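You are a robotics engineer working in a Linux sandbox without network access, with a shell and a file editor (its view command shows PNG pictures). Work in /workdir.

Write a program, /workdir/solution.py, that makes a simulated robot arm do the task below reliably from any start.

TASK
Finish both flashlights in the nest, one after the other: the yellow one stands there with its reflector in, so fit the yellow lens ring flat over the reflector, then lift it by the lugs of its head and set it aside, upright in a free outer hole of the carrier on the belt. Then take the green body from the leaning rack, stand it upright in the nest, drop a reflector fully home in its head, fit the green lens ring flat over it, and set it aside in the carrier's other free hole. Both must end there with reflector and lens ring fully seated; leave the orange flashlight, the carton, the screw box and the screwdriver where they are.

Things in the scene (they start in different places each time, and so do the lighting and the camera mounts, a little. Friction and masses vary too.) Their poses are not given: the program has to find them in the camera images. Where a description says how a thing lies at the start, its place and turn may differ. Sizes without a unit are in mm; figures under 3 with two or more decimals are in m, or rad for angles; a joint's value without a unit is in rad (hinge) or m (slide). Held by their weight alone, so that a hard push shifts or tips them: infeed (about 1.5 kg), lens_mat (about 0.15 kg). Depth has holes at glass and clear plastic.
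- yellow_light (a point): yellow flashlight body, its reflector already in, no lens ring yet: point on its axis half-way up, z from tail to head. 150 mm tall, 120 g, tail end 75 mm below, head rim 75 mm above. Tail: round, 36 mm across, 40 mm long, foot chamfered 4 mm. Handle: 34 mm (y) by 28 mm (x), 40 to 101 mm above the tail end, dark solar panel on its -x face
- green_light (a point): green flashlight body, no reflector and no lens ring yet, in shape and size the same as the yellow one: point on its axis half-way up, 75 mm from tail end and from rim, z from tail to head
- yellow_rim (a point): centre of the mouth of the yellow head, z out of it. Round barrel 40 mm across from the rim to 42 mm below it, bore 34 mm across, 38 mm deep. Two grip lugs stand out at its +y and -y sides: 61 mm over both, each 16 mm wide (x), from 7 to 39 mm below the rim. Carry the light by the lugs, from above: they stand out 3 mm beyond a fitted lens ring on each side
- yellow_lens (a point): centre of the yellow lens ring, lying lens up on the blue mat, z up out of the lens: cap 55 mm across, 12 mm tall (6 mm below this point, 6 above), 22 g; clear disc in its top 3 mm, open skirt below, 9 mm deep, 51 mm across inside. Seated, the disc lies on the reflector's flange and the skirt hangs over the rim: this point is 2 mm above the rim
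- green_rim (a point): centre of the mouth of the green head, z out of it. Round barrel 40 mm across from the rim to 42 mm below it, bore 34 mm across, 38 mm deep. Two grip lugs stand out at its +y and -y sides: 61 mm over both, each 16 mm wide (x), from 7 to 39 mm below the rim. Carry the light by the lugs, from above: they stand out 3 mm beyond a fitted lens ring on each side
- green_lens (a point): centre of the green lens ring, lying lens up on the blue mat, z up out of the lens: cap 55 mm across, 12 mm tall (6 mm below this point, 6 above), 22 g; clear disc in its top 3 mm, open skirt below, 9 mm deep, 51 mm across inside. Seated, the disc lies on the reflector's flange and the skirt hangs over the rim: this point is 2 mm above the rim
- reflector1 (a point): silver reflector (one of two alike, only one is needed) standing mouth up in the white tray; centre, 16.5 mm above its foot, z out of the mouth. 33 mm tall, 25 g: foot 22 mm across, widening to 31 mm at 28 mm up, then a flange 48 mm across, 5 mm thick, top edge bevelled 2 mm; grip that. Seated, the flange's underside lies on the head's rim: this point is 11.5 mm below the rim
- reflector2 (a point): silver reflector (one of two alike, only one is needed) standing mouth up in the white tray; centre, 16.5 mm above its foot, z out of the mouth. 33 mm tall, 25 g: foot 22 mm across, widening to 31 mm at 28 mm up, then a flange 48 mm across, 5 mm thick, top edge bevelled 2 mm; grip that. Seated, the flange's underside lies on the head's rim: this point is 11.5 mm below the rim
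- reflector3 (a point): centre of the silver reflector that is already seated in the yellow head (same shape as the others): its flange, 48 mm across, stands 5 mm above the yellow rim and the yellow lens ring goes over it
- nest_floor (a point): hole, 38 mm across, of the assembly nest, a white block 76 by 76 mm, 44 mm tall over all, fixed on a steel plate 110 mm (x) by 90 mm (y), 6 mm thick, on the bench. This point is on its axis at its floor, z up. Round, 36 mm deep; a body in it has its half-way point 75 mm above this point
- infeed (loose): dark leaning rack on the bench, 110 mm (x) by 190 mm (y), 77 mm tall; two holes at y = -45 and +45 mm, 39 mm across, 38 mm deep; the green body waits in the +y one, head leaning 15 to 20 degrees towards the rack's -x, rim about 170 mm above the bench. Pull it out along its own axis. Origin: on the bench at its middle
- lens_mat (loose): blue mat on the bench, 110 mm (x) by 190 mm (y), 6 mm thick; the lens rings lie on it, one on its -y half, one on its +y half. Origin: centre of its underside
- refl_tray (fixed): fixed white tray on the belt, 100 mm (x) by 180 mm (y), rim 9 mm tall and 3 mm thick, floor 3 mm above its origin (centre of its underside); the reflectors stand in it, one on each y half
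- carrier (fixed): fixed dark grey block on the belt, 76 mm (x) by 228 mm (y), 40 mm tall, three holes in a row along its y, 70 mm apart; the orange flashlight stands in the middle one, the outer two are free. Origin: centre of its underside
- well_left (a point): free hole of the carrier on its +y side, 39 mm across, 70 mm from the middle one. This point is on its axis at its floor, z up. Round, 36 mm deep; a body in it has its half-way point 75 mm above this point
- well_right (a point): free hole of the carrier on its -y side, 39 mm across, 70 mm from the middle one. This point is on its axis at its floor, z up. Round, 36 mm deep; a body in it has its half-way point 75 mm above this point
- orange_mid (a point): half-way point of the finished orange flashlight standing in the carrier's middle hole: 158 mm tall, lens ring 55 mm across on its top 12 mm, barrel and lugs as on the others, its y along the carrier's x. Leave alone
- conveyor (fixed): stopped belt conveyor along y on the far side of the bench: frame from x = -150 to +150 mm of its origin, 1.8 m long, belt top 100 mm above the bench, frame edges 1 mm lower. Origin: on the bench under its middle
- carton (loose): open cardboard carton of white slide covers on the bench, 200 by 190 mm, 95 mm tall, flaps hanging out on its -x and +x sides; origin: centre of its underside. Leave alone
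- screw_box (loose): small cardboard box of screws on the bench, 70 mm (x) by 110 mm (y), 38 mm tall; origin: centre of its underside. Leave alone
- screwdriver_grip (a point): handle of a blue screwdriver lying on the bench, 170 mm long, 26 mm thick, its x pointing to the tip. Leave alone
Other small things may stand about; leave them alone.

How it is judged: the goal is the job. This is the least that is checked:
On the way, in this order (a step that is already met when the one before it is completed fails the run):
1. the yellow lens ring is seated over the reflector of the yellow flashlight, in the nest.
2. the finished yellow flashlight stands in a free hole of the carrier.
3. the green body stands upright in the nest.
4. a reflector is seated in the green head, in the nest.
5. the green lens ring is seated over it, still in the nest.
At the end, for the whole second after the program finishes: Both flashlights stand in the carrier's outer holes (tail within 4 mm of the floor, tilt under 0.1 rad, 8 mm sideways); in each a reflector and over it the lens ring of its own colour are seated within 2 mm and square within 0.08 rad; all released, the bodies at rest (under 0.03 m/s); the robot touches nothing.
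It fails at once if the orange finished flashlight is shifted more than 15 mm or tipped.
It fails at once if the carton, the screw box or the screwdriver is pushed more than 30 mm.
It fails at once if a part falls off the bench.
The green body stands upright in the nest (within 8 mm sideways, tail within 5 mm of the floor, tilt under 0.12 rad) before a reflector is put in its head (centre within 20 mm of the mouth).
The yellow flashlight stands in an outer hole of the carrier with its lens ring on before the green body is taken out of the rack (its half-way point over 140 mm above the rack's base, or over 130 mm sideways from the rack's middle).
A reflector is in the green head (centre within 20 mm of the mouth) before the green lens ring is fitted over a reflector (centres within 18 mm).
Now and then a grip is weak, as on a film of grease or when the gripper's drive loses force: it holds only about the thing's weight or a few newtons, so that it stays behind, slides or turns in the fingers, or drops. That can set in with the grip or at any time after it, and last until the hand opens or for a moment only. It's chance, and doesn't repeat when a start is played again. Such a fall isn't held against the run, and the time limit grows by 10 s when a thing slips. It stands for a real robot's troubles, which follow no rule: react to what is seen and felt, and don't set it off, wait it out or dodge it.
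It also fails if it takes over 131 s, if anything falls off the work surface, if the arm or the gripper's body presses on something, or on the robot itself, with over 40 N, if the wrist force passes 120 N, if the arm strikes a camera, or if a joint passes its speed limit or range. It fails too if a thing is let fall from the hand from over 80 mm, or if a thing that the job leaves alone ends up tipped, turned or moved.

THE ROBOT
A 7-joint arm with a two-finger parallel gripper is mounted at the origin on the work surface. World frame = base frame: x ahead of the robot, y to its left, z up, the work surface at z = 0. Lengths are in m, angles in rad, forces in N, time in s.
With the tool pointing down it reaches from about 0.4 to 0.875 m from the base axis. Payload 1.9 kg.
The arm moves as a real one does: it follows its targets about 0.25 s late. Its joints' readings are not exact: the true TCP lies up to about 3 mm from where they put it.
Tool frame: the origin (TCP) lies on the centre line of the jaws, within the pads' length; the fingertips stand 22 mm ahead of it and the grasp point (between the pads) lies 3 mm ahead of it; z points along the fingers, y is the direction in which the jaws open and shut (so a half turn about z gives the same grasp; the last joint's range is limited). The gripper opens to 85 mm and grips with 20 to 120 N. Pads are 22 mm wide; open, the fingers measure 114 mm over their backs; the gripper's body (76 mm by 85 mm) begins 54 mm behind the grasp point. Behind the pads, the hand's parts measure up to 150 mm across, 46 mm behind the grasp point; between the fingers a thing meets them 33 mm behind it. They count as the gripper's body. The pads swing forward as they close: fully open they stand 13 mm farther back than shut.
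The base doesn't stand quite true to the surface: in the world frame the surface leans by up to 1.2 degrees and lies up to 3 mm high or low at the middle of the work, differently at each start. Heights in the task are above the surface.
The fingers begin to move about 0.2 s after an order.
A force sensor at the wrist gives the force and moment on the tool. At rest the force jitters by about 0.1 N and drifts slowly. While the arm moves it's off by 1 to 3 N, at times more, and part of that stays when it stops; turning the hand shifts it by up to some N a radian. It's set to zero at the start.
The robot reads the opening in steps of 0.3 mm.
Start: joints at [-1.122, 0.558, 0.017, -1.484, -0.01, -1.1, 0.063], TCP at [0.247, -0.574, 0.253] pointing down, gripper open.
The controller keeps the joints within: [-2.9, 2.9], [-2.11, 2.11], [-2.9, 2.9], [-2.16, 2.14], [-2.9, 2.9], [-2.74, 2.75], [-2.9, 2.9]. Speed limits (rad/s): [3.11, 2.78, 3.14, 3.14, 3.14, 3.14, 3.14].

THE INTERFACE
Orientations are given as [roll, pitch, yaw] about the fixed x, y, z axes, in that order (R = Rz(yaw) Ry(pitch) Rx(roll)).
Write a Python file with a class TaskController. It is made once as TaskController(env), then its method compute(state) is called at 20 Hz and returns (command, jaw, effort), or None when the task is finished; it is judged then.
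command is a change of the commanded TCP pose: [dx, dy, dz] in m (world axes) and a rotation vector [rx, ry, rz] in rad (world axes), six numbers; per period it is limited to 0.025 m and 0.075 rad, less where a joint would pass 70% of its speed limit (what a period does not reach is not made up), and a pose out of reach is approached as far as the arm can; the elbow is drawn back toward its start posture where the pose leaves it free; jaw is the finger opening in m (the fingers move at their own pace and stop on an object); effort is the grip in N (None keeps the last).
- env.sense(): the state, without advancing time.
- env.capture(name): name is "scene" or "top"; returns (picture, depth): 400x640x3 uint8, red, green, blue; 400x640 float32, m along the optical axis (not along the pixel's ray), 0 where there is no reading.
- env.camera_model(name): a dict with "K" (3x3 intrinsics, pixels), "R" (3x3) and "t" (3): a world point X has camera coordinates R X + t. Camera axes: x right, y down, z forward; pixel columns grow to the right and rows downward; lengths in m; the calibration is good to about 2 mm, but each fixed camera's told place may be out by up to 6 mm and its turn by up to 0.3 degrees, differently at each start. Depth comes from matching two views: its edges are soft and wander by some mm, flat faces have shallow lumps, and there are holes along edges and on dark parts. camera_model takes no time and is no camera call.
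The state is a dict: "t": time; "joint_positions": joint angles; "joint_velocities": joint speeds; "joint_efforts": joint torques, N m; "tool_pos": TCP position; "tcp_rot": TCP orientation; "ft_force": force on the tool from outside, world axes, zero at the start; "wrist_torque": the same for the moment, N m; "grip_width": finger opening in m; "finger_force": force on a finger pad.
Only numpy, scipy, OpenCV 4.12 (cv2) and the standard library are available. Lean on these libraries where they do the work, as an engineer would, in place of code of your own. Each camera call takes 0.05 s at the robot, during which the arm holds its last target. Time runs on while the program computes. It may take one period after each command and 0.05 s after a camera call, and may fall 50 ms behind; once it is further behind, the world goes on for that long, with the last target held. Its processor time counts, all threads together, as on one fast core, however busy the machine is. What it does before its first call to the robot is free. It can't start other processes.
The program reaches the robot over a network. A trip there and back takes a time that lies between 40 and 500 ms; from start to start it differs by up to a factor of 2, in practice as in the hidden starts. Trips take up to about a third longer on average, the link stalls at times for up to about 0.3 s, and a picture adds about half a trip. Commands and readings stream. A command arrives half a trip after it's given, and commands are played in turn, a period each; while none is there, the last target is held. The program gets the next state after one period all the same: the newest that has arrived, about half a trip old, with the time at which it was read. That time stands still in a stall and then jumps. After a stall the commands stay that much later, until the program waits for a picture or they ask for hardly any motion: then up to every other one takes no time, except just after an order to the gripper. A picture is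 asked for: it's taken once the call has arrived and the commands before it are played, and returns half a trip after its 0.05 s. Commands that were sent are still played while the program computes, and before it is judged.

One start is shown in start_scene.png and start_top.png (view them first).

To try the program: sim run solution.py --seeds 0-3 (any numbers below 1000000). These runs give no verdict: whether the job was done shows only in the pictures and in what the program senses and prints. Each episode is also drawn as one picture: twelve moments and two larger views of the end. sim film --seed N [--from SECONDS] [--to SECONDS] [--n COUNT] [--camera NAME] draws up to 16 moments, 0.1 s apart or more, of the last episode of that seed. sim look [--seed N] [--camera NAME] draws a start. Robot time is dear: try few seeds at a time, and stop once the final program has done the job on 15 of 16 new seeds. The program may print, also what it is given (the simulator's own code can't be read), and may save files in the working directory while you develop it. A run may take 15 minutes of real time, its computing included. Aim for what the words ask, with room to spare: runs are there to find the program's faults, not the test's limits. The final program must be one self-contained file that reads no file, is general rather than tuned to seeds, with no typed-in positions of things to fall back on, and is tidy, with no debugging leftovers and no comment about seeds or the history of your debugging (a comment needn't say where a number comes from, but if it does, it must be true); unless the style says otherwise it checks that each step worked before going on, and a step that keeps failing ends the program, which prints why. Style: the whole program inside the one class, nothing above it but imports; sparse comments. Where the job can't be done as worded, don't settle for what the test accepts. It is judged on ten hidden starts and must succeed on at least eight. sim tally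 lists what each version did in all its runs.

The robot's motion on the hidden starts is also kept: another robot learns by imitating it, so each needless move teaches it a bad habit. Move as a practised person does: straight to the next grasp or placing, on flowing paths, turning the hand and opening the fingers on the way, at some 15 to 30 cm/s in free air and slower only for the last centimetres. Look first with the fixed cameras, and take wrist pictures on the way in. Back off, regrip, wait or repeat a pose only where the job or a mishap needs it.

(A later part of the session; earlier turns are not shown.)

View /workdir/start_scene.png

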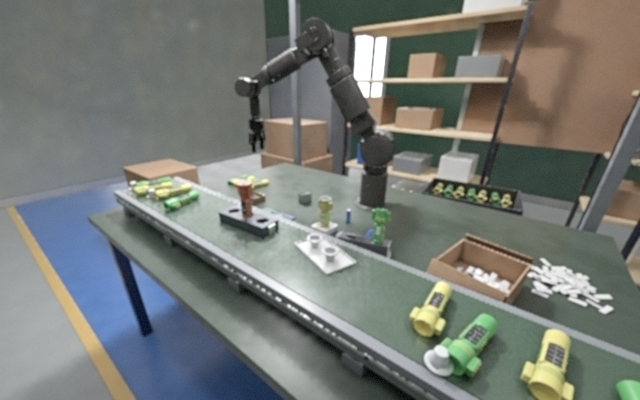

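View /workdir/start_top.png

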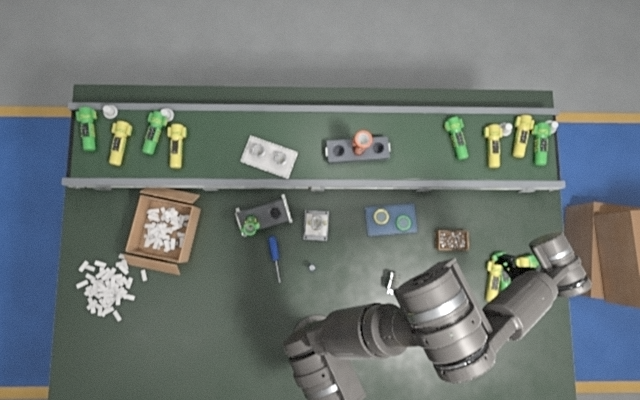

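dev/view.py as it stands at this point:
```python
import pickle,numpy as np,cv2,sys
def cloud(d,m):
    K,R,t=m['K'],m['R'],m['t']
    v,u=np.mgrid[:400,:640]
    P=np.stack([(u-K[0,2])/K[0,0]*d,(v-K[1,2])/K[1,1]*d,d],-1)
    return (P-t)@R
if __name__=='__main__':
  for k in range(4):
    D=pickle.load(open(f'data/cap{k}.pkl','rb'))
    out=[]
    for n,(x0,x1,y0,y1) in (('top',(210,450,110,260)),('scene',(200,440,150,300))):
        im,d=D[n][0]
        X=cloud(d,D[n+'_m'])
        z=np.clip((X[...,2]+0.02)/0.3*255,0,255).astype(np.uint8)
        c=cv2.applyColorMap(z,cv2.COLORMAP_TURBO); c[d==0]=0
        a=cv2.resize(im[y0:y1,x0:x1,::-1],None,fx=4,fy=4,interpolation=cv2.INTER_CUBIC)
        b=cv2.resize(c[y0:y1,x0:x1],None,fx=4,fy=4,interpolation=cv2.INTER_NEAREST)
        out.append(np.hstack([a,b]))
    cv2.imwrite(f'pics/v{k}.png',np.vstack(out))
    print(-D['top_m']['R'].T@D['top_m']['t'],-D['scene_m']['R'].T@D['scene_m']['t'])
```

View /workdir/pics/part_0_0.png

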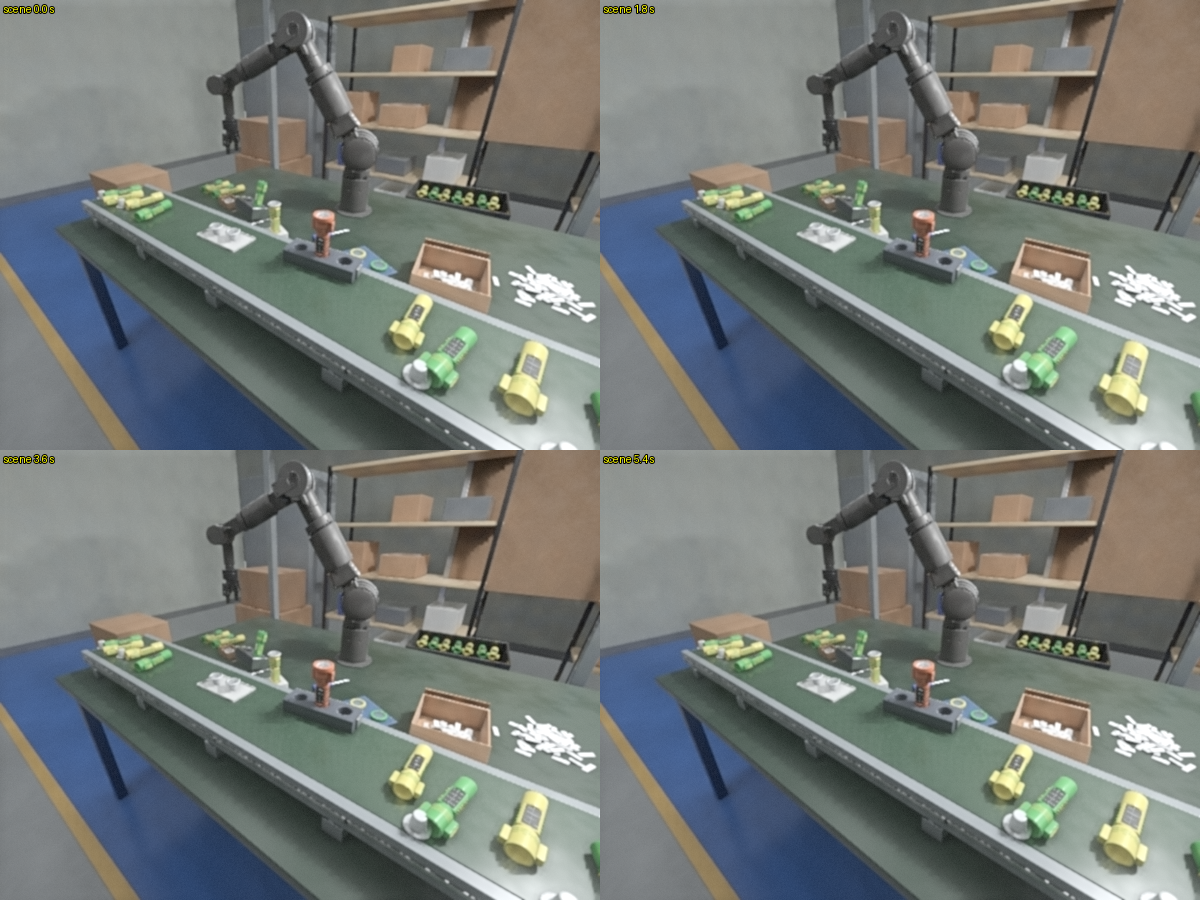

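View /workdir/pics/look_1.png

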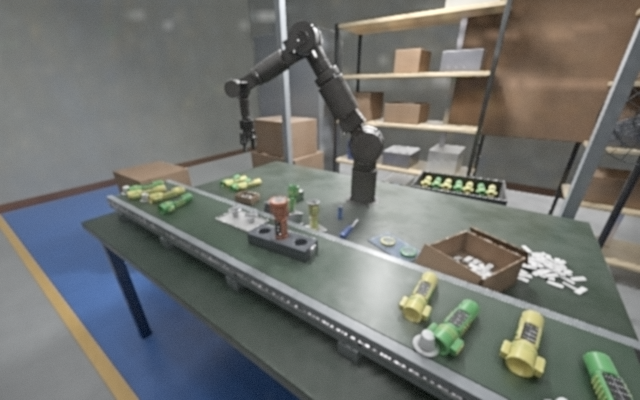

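```bash
cd /workdir; cat > dev/a1.py <<'E'
import pickle,numpy as np,cv2,sys
from view import cloud
rows=[]
for k in range(4):
    D=pickle.load(open(f'data/cap{k}.pkl','rb'))
    row=[]
    for n in('top','scene'):
        Xs=[cloud(d,D[n+'_m']) for im,d in D[n]]
        X=Xs[0]
        for nm,(x0,x1,z0) in dict(bench=(0.15,0.55,0),belt=(0.68,0.85,0.1)).items():
            m=(X[...,0]>x0)&(X[...,0]<x1)&(abs(X[...,1])<0.5)&(abs(X[...,2]-z0)<0.025)&(D[n][0][1]>0)
            P=X[m];A=np.c_[P[:,0]-.55,P[:,1],np.ones(len(P))];w=np.ones(len(P),bool)
            for i in range(6):
                c=np.linalg.lstsq(A[w],P[w,2],rcond=None)[0];r=P[:,2]-A@c;w=abs(r)<2.5*r[w].std()
            dd=(D[n][0][1]-D[n][1][1])[m];dd=dd[abs(dd)<.02]
            print(k,n,nm,np.round(c*1e3,1),'res',round(r[w].std()*1e3,2),'temporal depth',round(dd.std()/1.414*1e3,2))
            if nm=='bench':c0=c
        Xm=np.mean(Xs,0)
        r=Xm[...,2]-((Xm[...,0]-.55)*c0[0]+Xm[...,1]*c0[1]+c0[2]); r=np.where(r>.05,r-.1,r)
        row.append(cv2.applyColorMap(np.clip(128+r/0.008*128,0,255).astype(np.uint8),cv2.COLORMAP_TURBO))
    rows.append(np.hstack(row))
cv2.imwrite('pics/a.png',np.vstack(rows[:3]))
E
python3 dev/a1.py
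cat > dev/ex1.py <<'E'
import numpy as np, pickle, time, os, cv2
from scipy.spatial.transform import Rotation as Rot
class TaskController:
    def __init__(s, env):
        s.env=env; s.g=None; s.log=[]; s.shots=[]; s.jaw=0.085
    def compute(s, st):
        s.st=st
        if s.g is None:
            s.p=st['tool_pos'].copy(); s.R=Rot.from_euler('xyz',st['tcp_rot']); s.g=s.run()
        c=next(s.g,None)
        s.log.append((st,s.p.copy(),s.R.as_rotvec(),s.jaw))
        if c is None:
            pickle.dump(dict(log=s.log,shots=s.shots,cams={n:s.env.camera_model(n) for n in('top','scene')}),open('/workdir/data/ex1_%d.pkl'%(time.time()*1000%1e7),'wb'))
            return None
        return c,s.jaw,40
    def go(s,p,yaw,v=0.25):
        p=np.array(p,float);p0=s.p.copy();R0=s.R
        rv=(Rot.from_euler('xyz',[np.pi,0,yaw])*R0.inv()).as_rotvec()
        n=int(max(np.linalg.norm(p-p0)/v*1.5,np.linalg.norm(rv)/1.0*1.5,0.3)*20)
        u=np.linspace(0,1,n+1);u=u*u*(3-2*u)
        for d in np.diff(u):
            s.p=s.p+(p-p0)*d;s.R=Rot.from_rotvec(rv*d)*s.R
            yield np.r_[(p-p0)*d,rv*d]
    def wait(s,n):
        for i in range(n): yield np.zeros(6)
    def shot(s):
        d={n:s.env.capture(n) for n in('scene','top')};d['st']=s.env.sense();s.shots.append(d)
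    def run(s):
        s.shot()
        for p,yaw,j in [((.5,-.25,.3),0,.07),((.5,0,.27),0,.055),((.5,0,.27),.65,.055),((.5,0,.27),1.57,.055),((.5,.25,.27),0,.07),((.5,.25,.27),0,.0),((.75,.15,.36),-1.57,.061),((.75,-.15,.36),-1.57,.061),((.42,-.12,.27),0,0.)]:
            s.jaw=j
            yield from s.go(p,yaw); yield from s.wait(20); s.shot()
        yield from s.go((.40,0.0,.27),0)
        yield from s.wait(10)
E
sim run dev/ex1.py --seeds 1; ls data
```

View /workdir/pics/a.png

```text
0 top bench [ 9.  15.9  1.9] res 3.39 temporal depth 3.23
0 top belt [  3.2  12.9 102. ] res 2.93 temporal depth 3.06
0 scene bench [17.7 21.3 -3.5] res 2.24 temporal depth 2.95
0 scene belt [-2.2 19.7 94.1] res 1.13 temporal depth 1.64
1 top bench [ 0.7 13.5  4.9] res 3.28 temporal depth 3.11
1 top belt [ -5.8  11.8 105.4] res 2.87 temporal depth 2.91
1 scene bench [ 1.4 15.9  7.9] res 1.97 temporal depth 3.06
1 scene belt [-11.7  15.  107.6] res 1.15 temporal depth 1.59
2 top bench [21.   3.8 -2. ] res 3.4 temporal depth 3.26
2 top belt [  8.    2.4 100. ] res 2.9 temporal depth 3.0
2 scene bench [20.9  4.2 -4. ] res 1.55 temporal depth 3.16
2 scene belt [12.4  4.3 98.3] res 1.11 temporal depth 1.63
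3 top bench [-16.8   3.9  -3.4] res 3.29 temporal depth 3.19
3 top belt [-30.2   4.3  98.7] res 2.99 temporal depth 3.1
3 scene bench [-9.2  2.7 -6.9] res 1.62 temporal depth 2.9
3 scene belt [-21.6   2.6  93. ] res 1.07 temporal depth 1.53
seed 1: ran (39.55 s)
  peaks (forces smoothed over 0.04 s; joint_speed as a share of its limit): {'wrist_N': 0.94, 'joint_speed': 0.38}
seed 1 drawn, picture: /workdir/pics/film_5_1.png
1 run
cap0.pkl
cap1.pkl
cap2.pkl
cap3.pkl
ex1_7746557.pkl
```

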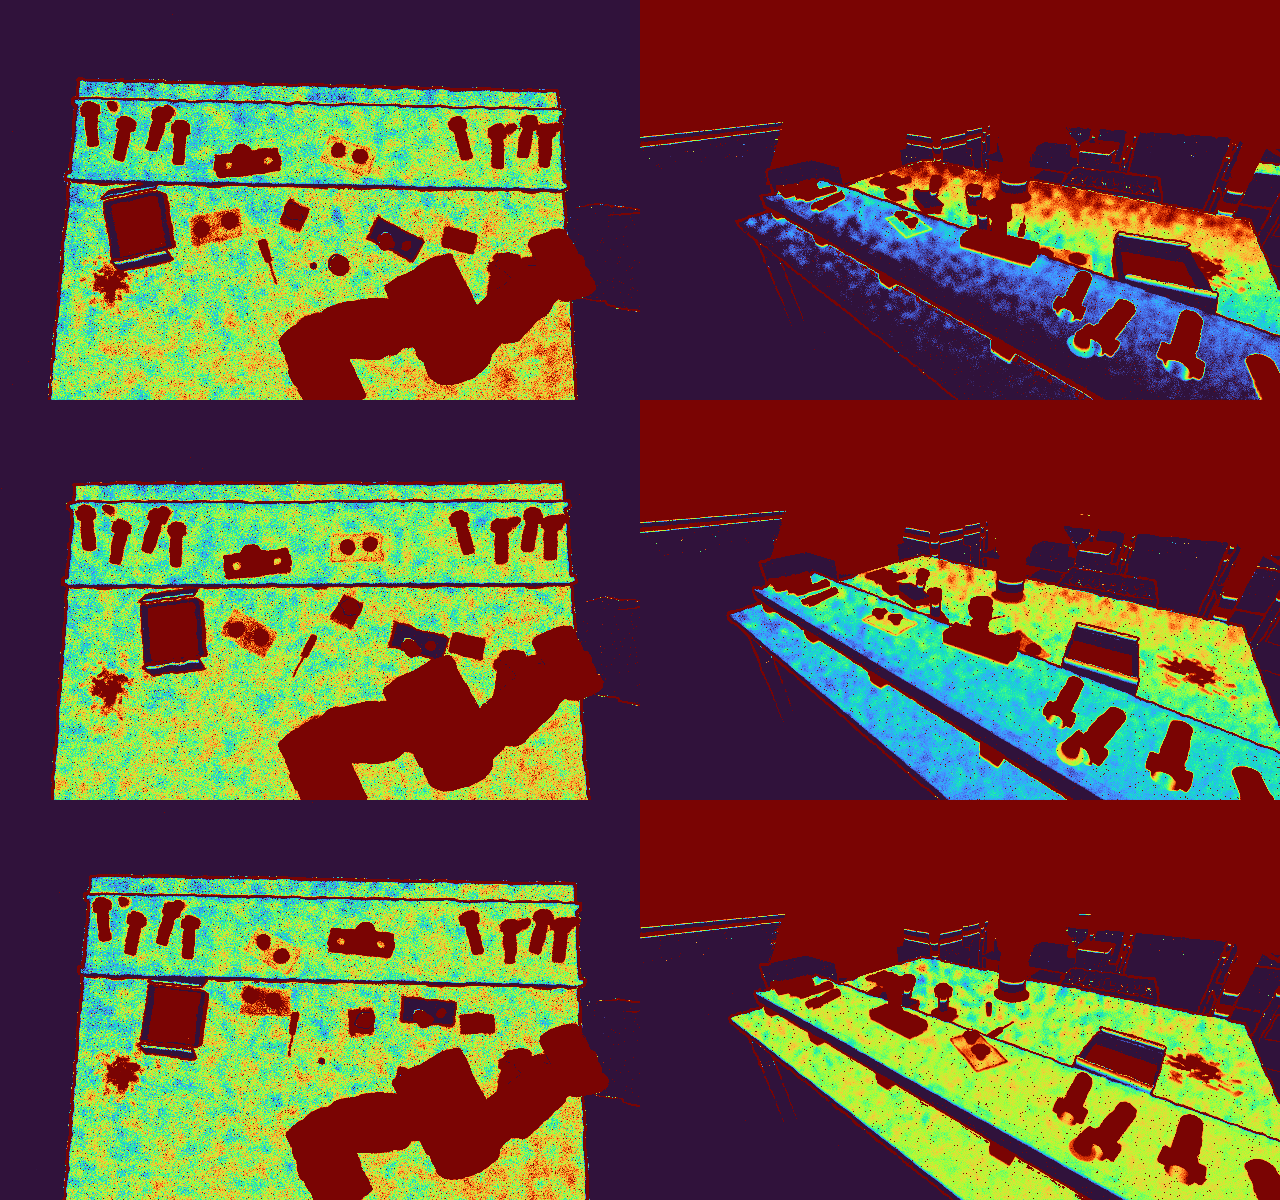

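```bash
cd /workdir; cat > dev/a2.py <<'E'
import pickle,numpy as np,cv2,glob
from view import cloud
from scipy.spatial.transform import Rotation as Rot
D=pickle.load(open(glob.glob('data/ex1*')[0],'rb'))
for n in('scene','top'):
  m=D['cams'][n];T=[]
  for s in D['shots']:
    im,d=s[n];p=s['st']['tool_pos']
    c=m['R']@(p+[0,0,.08])+m['t'];u=m['K']@c/c[2]
    M=np.array([[4,0,190-4*u[0]],[0,4,220-4*u[1]]])
    a=cv2.warpAffine(im[...,::-1],M,(380,440),flags=cv2.INTER_CUBIC)
    a=(255*(a/255.)**.7).astype(np.uint8)
    z=cv2.applyColorMap(np.clip(128+(d-c[2])/(.1 if n=='scene' else .4)*128,0,255).astype(np.uint8),cv2.COLORMAP_TURBO);z[d==0]=255
    b=cv2.warpAffine(z,M,(380,440),flags=cv2.INTER_NEAREST)
    c=m['R']@p+m['t'];u=M@(m['K']@c/c[2])
    cv2.circle(a,(int(u[0]),int(u[1])),2,(0,0,255),-1)
    T.append(np.vstack([a,b]))
  cv2.imwrite(f'pics/g_{n}.png',np.vstack([np.hstack(T[:5]),np.hstack(T[5:])]))
L=D['log']
for i in list(range(0,70,2)):
    st,p,r,j=L[i];print(i,round(st['t'],3),np.round(p*1e3,1),np.round(st['tool_pos']*1e3,1),np.round(st['ft_force'],2),round(st['grip_width'],4))
for s in D['shots']:
    st=s['st'];print(round(st['t'],2),np.round(st['tool_pos']*1e3,2),np.round(st['tcp_rot'],4),np.round(st['joint_positions'],2),np.round(st['ft_force'],2),st['grip_width'])
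E
python3 dev/a2.py
```

View /workdir/pics/g_scene.png

View /workdir/pics/g_top.png

```text
0 0.0 [ 247.  -573.6  252.5] [ 246.6 -574.   252.4] [0. 0. 0.] 0.0853
2 1.083 [ 249.4 -570.5  252.9] [ 246.6 -573.9  252.4] [0.05 0.04 0.05] 0.0853
4 1.15 [ 254.  -564.5  253.8] [ 246.6 -573.9  252.4] [0.02 0.06 0.  ] 0.0853
6 1.292 [ 260.7 -556.   255. ] [ 246.6 -574.   252.4] [-0.    0.12  0.11] 0.0853
8 1.392 [ 269.1 -545.2  256.6] [ 246.6 -573.9  252.4] [ 0.07 -0.17  0.03] 0.0853
10 1.475 [ 279.2 -532.3  258.5] [ 246.6 -574.   252.4] [0.11 0.06 0.08] 0.0853
12 1.633 [ 290.7 -517.6  260.7] [ 246.6 -574.   252.4] [-0.04  0.18 -0.07] 0.0777
14 1.708 [ 303.3 -501.5  263.1] [ 247.4 -573.7  253.2] [-0.43 -0.26 -0.56] 0.0702
16 1.717 [ 317.  -484.   265.6] [ 247.6 -573.6  253.4] [-0.3  -0.65 -0.09] 0.0702
18 1.817 [ 331.4 -465.6  268.3] [ 250.9 -569.2  254.7] [-0.35 -0.04  0.19] 0.0699
20 2.017 [ 346.4 -446.4  271.1] [ 265.6 -550.8  257.3] [-0.09  0.12 -0.24] 0.0699
22 2.108 [ 361.7 -426.8  274. ] [ 273.1 -541.6  258.9] [-0.24  0.26 -0.11] 0.0699
24 2.233 [ 377.2 -407.   276.9] [ 283.9 -527.6  260.5] [ 0.86  0.08 -0.36] 0.0699
26 2.325 [ 392.6 -387.3  279.8] [ 293.8 -514.9  262.2] [ 0.19 -0.04  0.24] 0.0699
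28 2.358 [ 407.8 -367.9  282.7] [ 297.8 -509.8  262.9] [-0.07  0.02  0.29] 0.0699
30 2.458 [ 422.6 -349.   285.5] [ 310.7 -493.7  265.4] [-0.01 -0.06 -0.09] 0.0699
32 2.642 [ 436.6 -331.1  288.1] [ 336.6 -460.9  270.4] [0.59 0.34 0.38] 0.0699
34 2.742 [ 449.8 -314.2  290.6] [ 351.5 -442.   273.2] [-0.12 -0.18  1.11] 0.0699
36 2.8 [ 461.9 -298.8  292.8] [ 360.4 -430.7  274.9] [0.01 0.01 0.85] 0.0699
38 2.9 [ 472.7 -285.   294.9] [ 375.9 -411.5  277.8] [-0.13  0.61  0.02] 0.0699
40 3.033 [ 481.9 -273.1  296.6] [ 397.1 -386.1  281.7] [ 0.61  0.19 -0.13] 0.0699
42 3.125 [ 489.5 -263.4  298. ] [ 411.1 -368.7  284.2] [0.33 0.11 0.54] 0.0699
44 3.225 [ 495.2 -256.1  299.1] [ 425.5 -350.   287. ] [ 1.06  0.76 -0.62] 0.0699
46 3.333 [ 498.8 -251.6  299.8] [ 440.2 -330.6  289.6] [-0.04  0.63 -0.59] 0.0699
48 3.417 [ 500. -250.  300.] [ 449.7 -316.   290.9] [1.2  0.88 0.68] 0.0699
50 3.492 [ 500. -250.  300.] [ 457.  -303.5  291.3] [ 0.38  0.44 -0.49] 0.0699
52 3.608 [ 500. -250.  300.] [ 467.8 -286.6  292.6] [ 0.22  1.1  -1.05] 0.0699
54 3.708 [ 500. -250.  300.] [ 478.3 -275.7  296.1] [ 0.56  0.9  -0.15] 0.0699
56 3.767 [ 500. -250.  300.] [ 483.4 -270.1  298. ] [ 0.64  1.26 -0.22] 0.0699
58 3.867 [ 500. -250.  300.] [ 490.3 -262.   300.6] [ 0.17  0.94 -0.37] 0.0699
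60 4.042 [ 500. -250.  300.] [ 498.7 -251.9  301.9] [0.48 1.53 0.03] 0.0699
62 4.125 [ 500. -250.  300.] [ 500.3 -250.3  301.4] [ 0.51  1.07 -0.13] 0.0699
64 4.192 [ 500. -250.  300.] [ 500.1 -250.9  301.2] [ 0.24  0.77 -0.03] 0.0699
66 4.292 [ 500. -250.  300.] [ 499.6 -252.1  301.2] [0.19 0.5  0.14] 0.0699
68 4.392 [ 500. -250.  300.] [ 499.8 -251.4  301.1] [0.13 0.89 0.05] 0.0699
1.04 [ 246.64 -573.95  252.41] [-3.1416e+00  1.6000e-03 -1.1650e+00] [-1.12  0.56  0.02 -1.48 -0.01 -1.1   0.06] [-0.04 -0.1  -0.06] 0.08527299999999999
5.67 [ 500.07 -250.33  300.94] [ 3.1415e+00 -1.7000e-03 -1.0000e-04] [-0.5   0.38  0.14 -1.64 -0.06 -1.12 -0.35] [0.32 0.92 0.12] 0.06993999999999999
9.43 [ 5.0026e+02 -3.0000e-01  2.7092e+02] [-3.1416e+00 -2.3000e-03 -1.0000e-04] [ 0.03  0.32  0.05 -1.82 -0.02 -1.    0.09] [0.31 0.91 0.02] 0.054875999999999994
12.62 [ 4.9994e+02 -3.6000e-01  2.7088e+02] [-3.1416e+00 -1.5000e-03  6.5000e-01] [ 0.03  0.32  0.05 -1.82 -0.02 -1.   -0.56] [0.09 1.28 0.3 ] 0.054875999999999994
16.18 [ 4.9978e+02 -3.7000e-01  2.7089e+02] [-3.1408e+00 -1.6000e-03  1.5700e+00] [ 0.01  0.32  0.07 -1.82 -0.02 -1.   -1.48] [-0.82  1.48  0.04] 0.054875999999999994
20.85 [499.79 249.57 270.97] [ 3.141e+00 -7.000e-04 -0.000e+00] [ 0.61  0.46 -0.12 -1.62  0.06 -1.07  0.47] [0.35 0.77 0.04] 0.06993999999999999
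23.34 [500.02 249.67 270.93] [ 3.1414e+00 -1.5000e-03 -0.0000e+00] [ 0.59  0.45 -0.09 -1.63  0.04 -1.06  0.49] [0.21 0.89 0.13] 0.0
27.99 [750.05 149.71 360.93] [ 3.1414e+00 -1.8000e-03 -1.5700e+00] [ 0.24  0.81  0.   -0.74 -0.   -1.59  1.81] [-0.14 -0.    0.07] 0.06106299999999999
31.98 [ 749.91 -150.28  360.96] [ 3.1409e+00 -1.6000e-03 -1.5700e+00] [-0.2   0.79  0.12 -0.78 -0.08 -1.58  1.46] [-0.18 -0.03  0.07] 0.06106299999999999
36.62 [ 420.17 -120.34  270.91] [ 3.1415e+00 -2.1000e-03 -1.0000e-04] [-0.22  0.22  0.03 -1.97 -0.01 -0.96 -0.19] [0.12 0.81 0.1 ] 0.0
```

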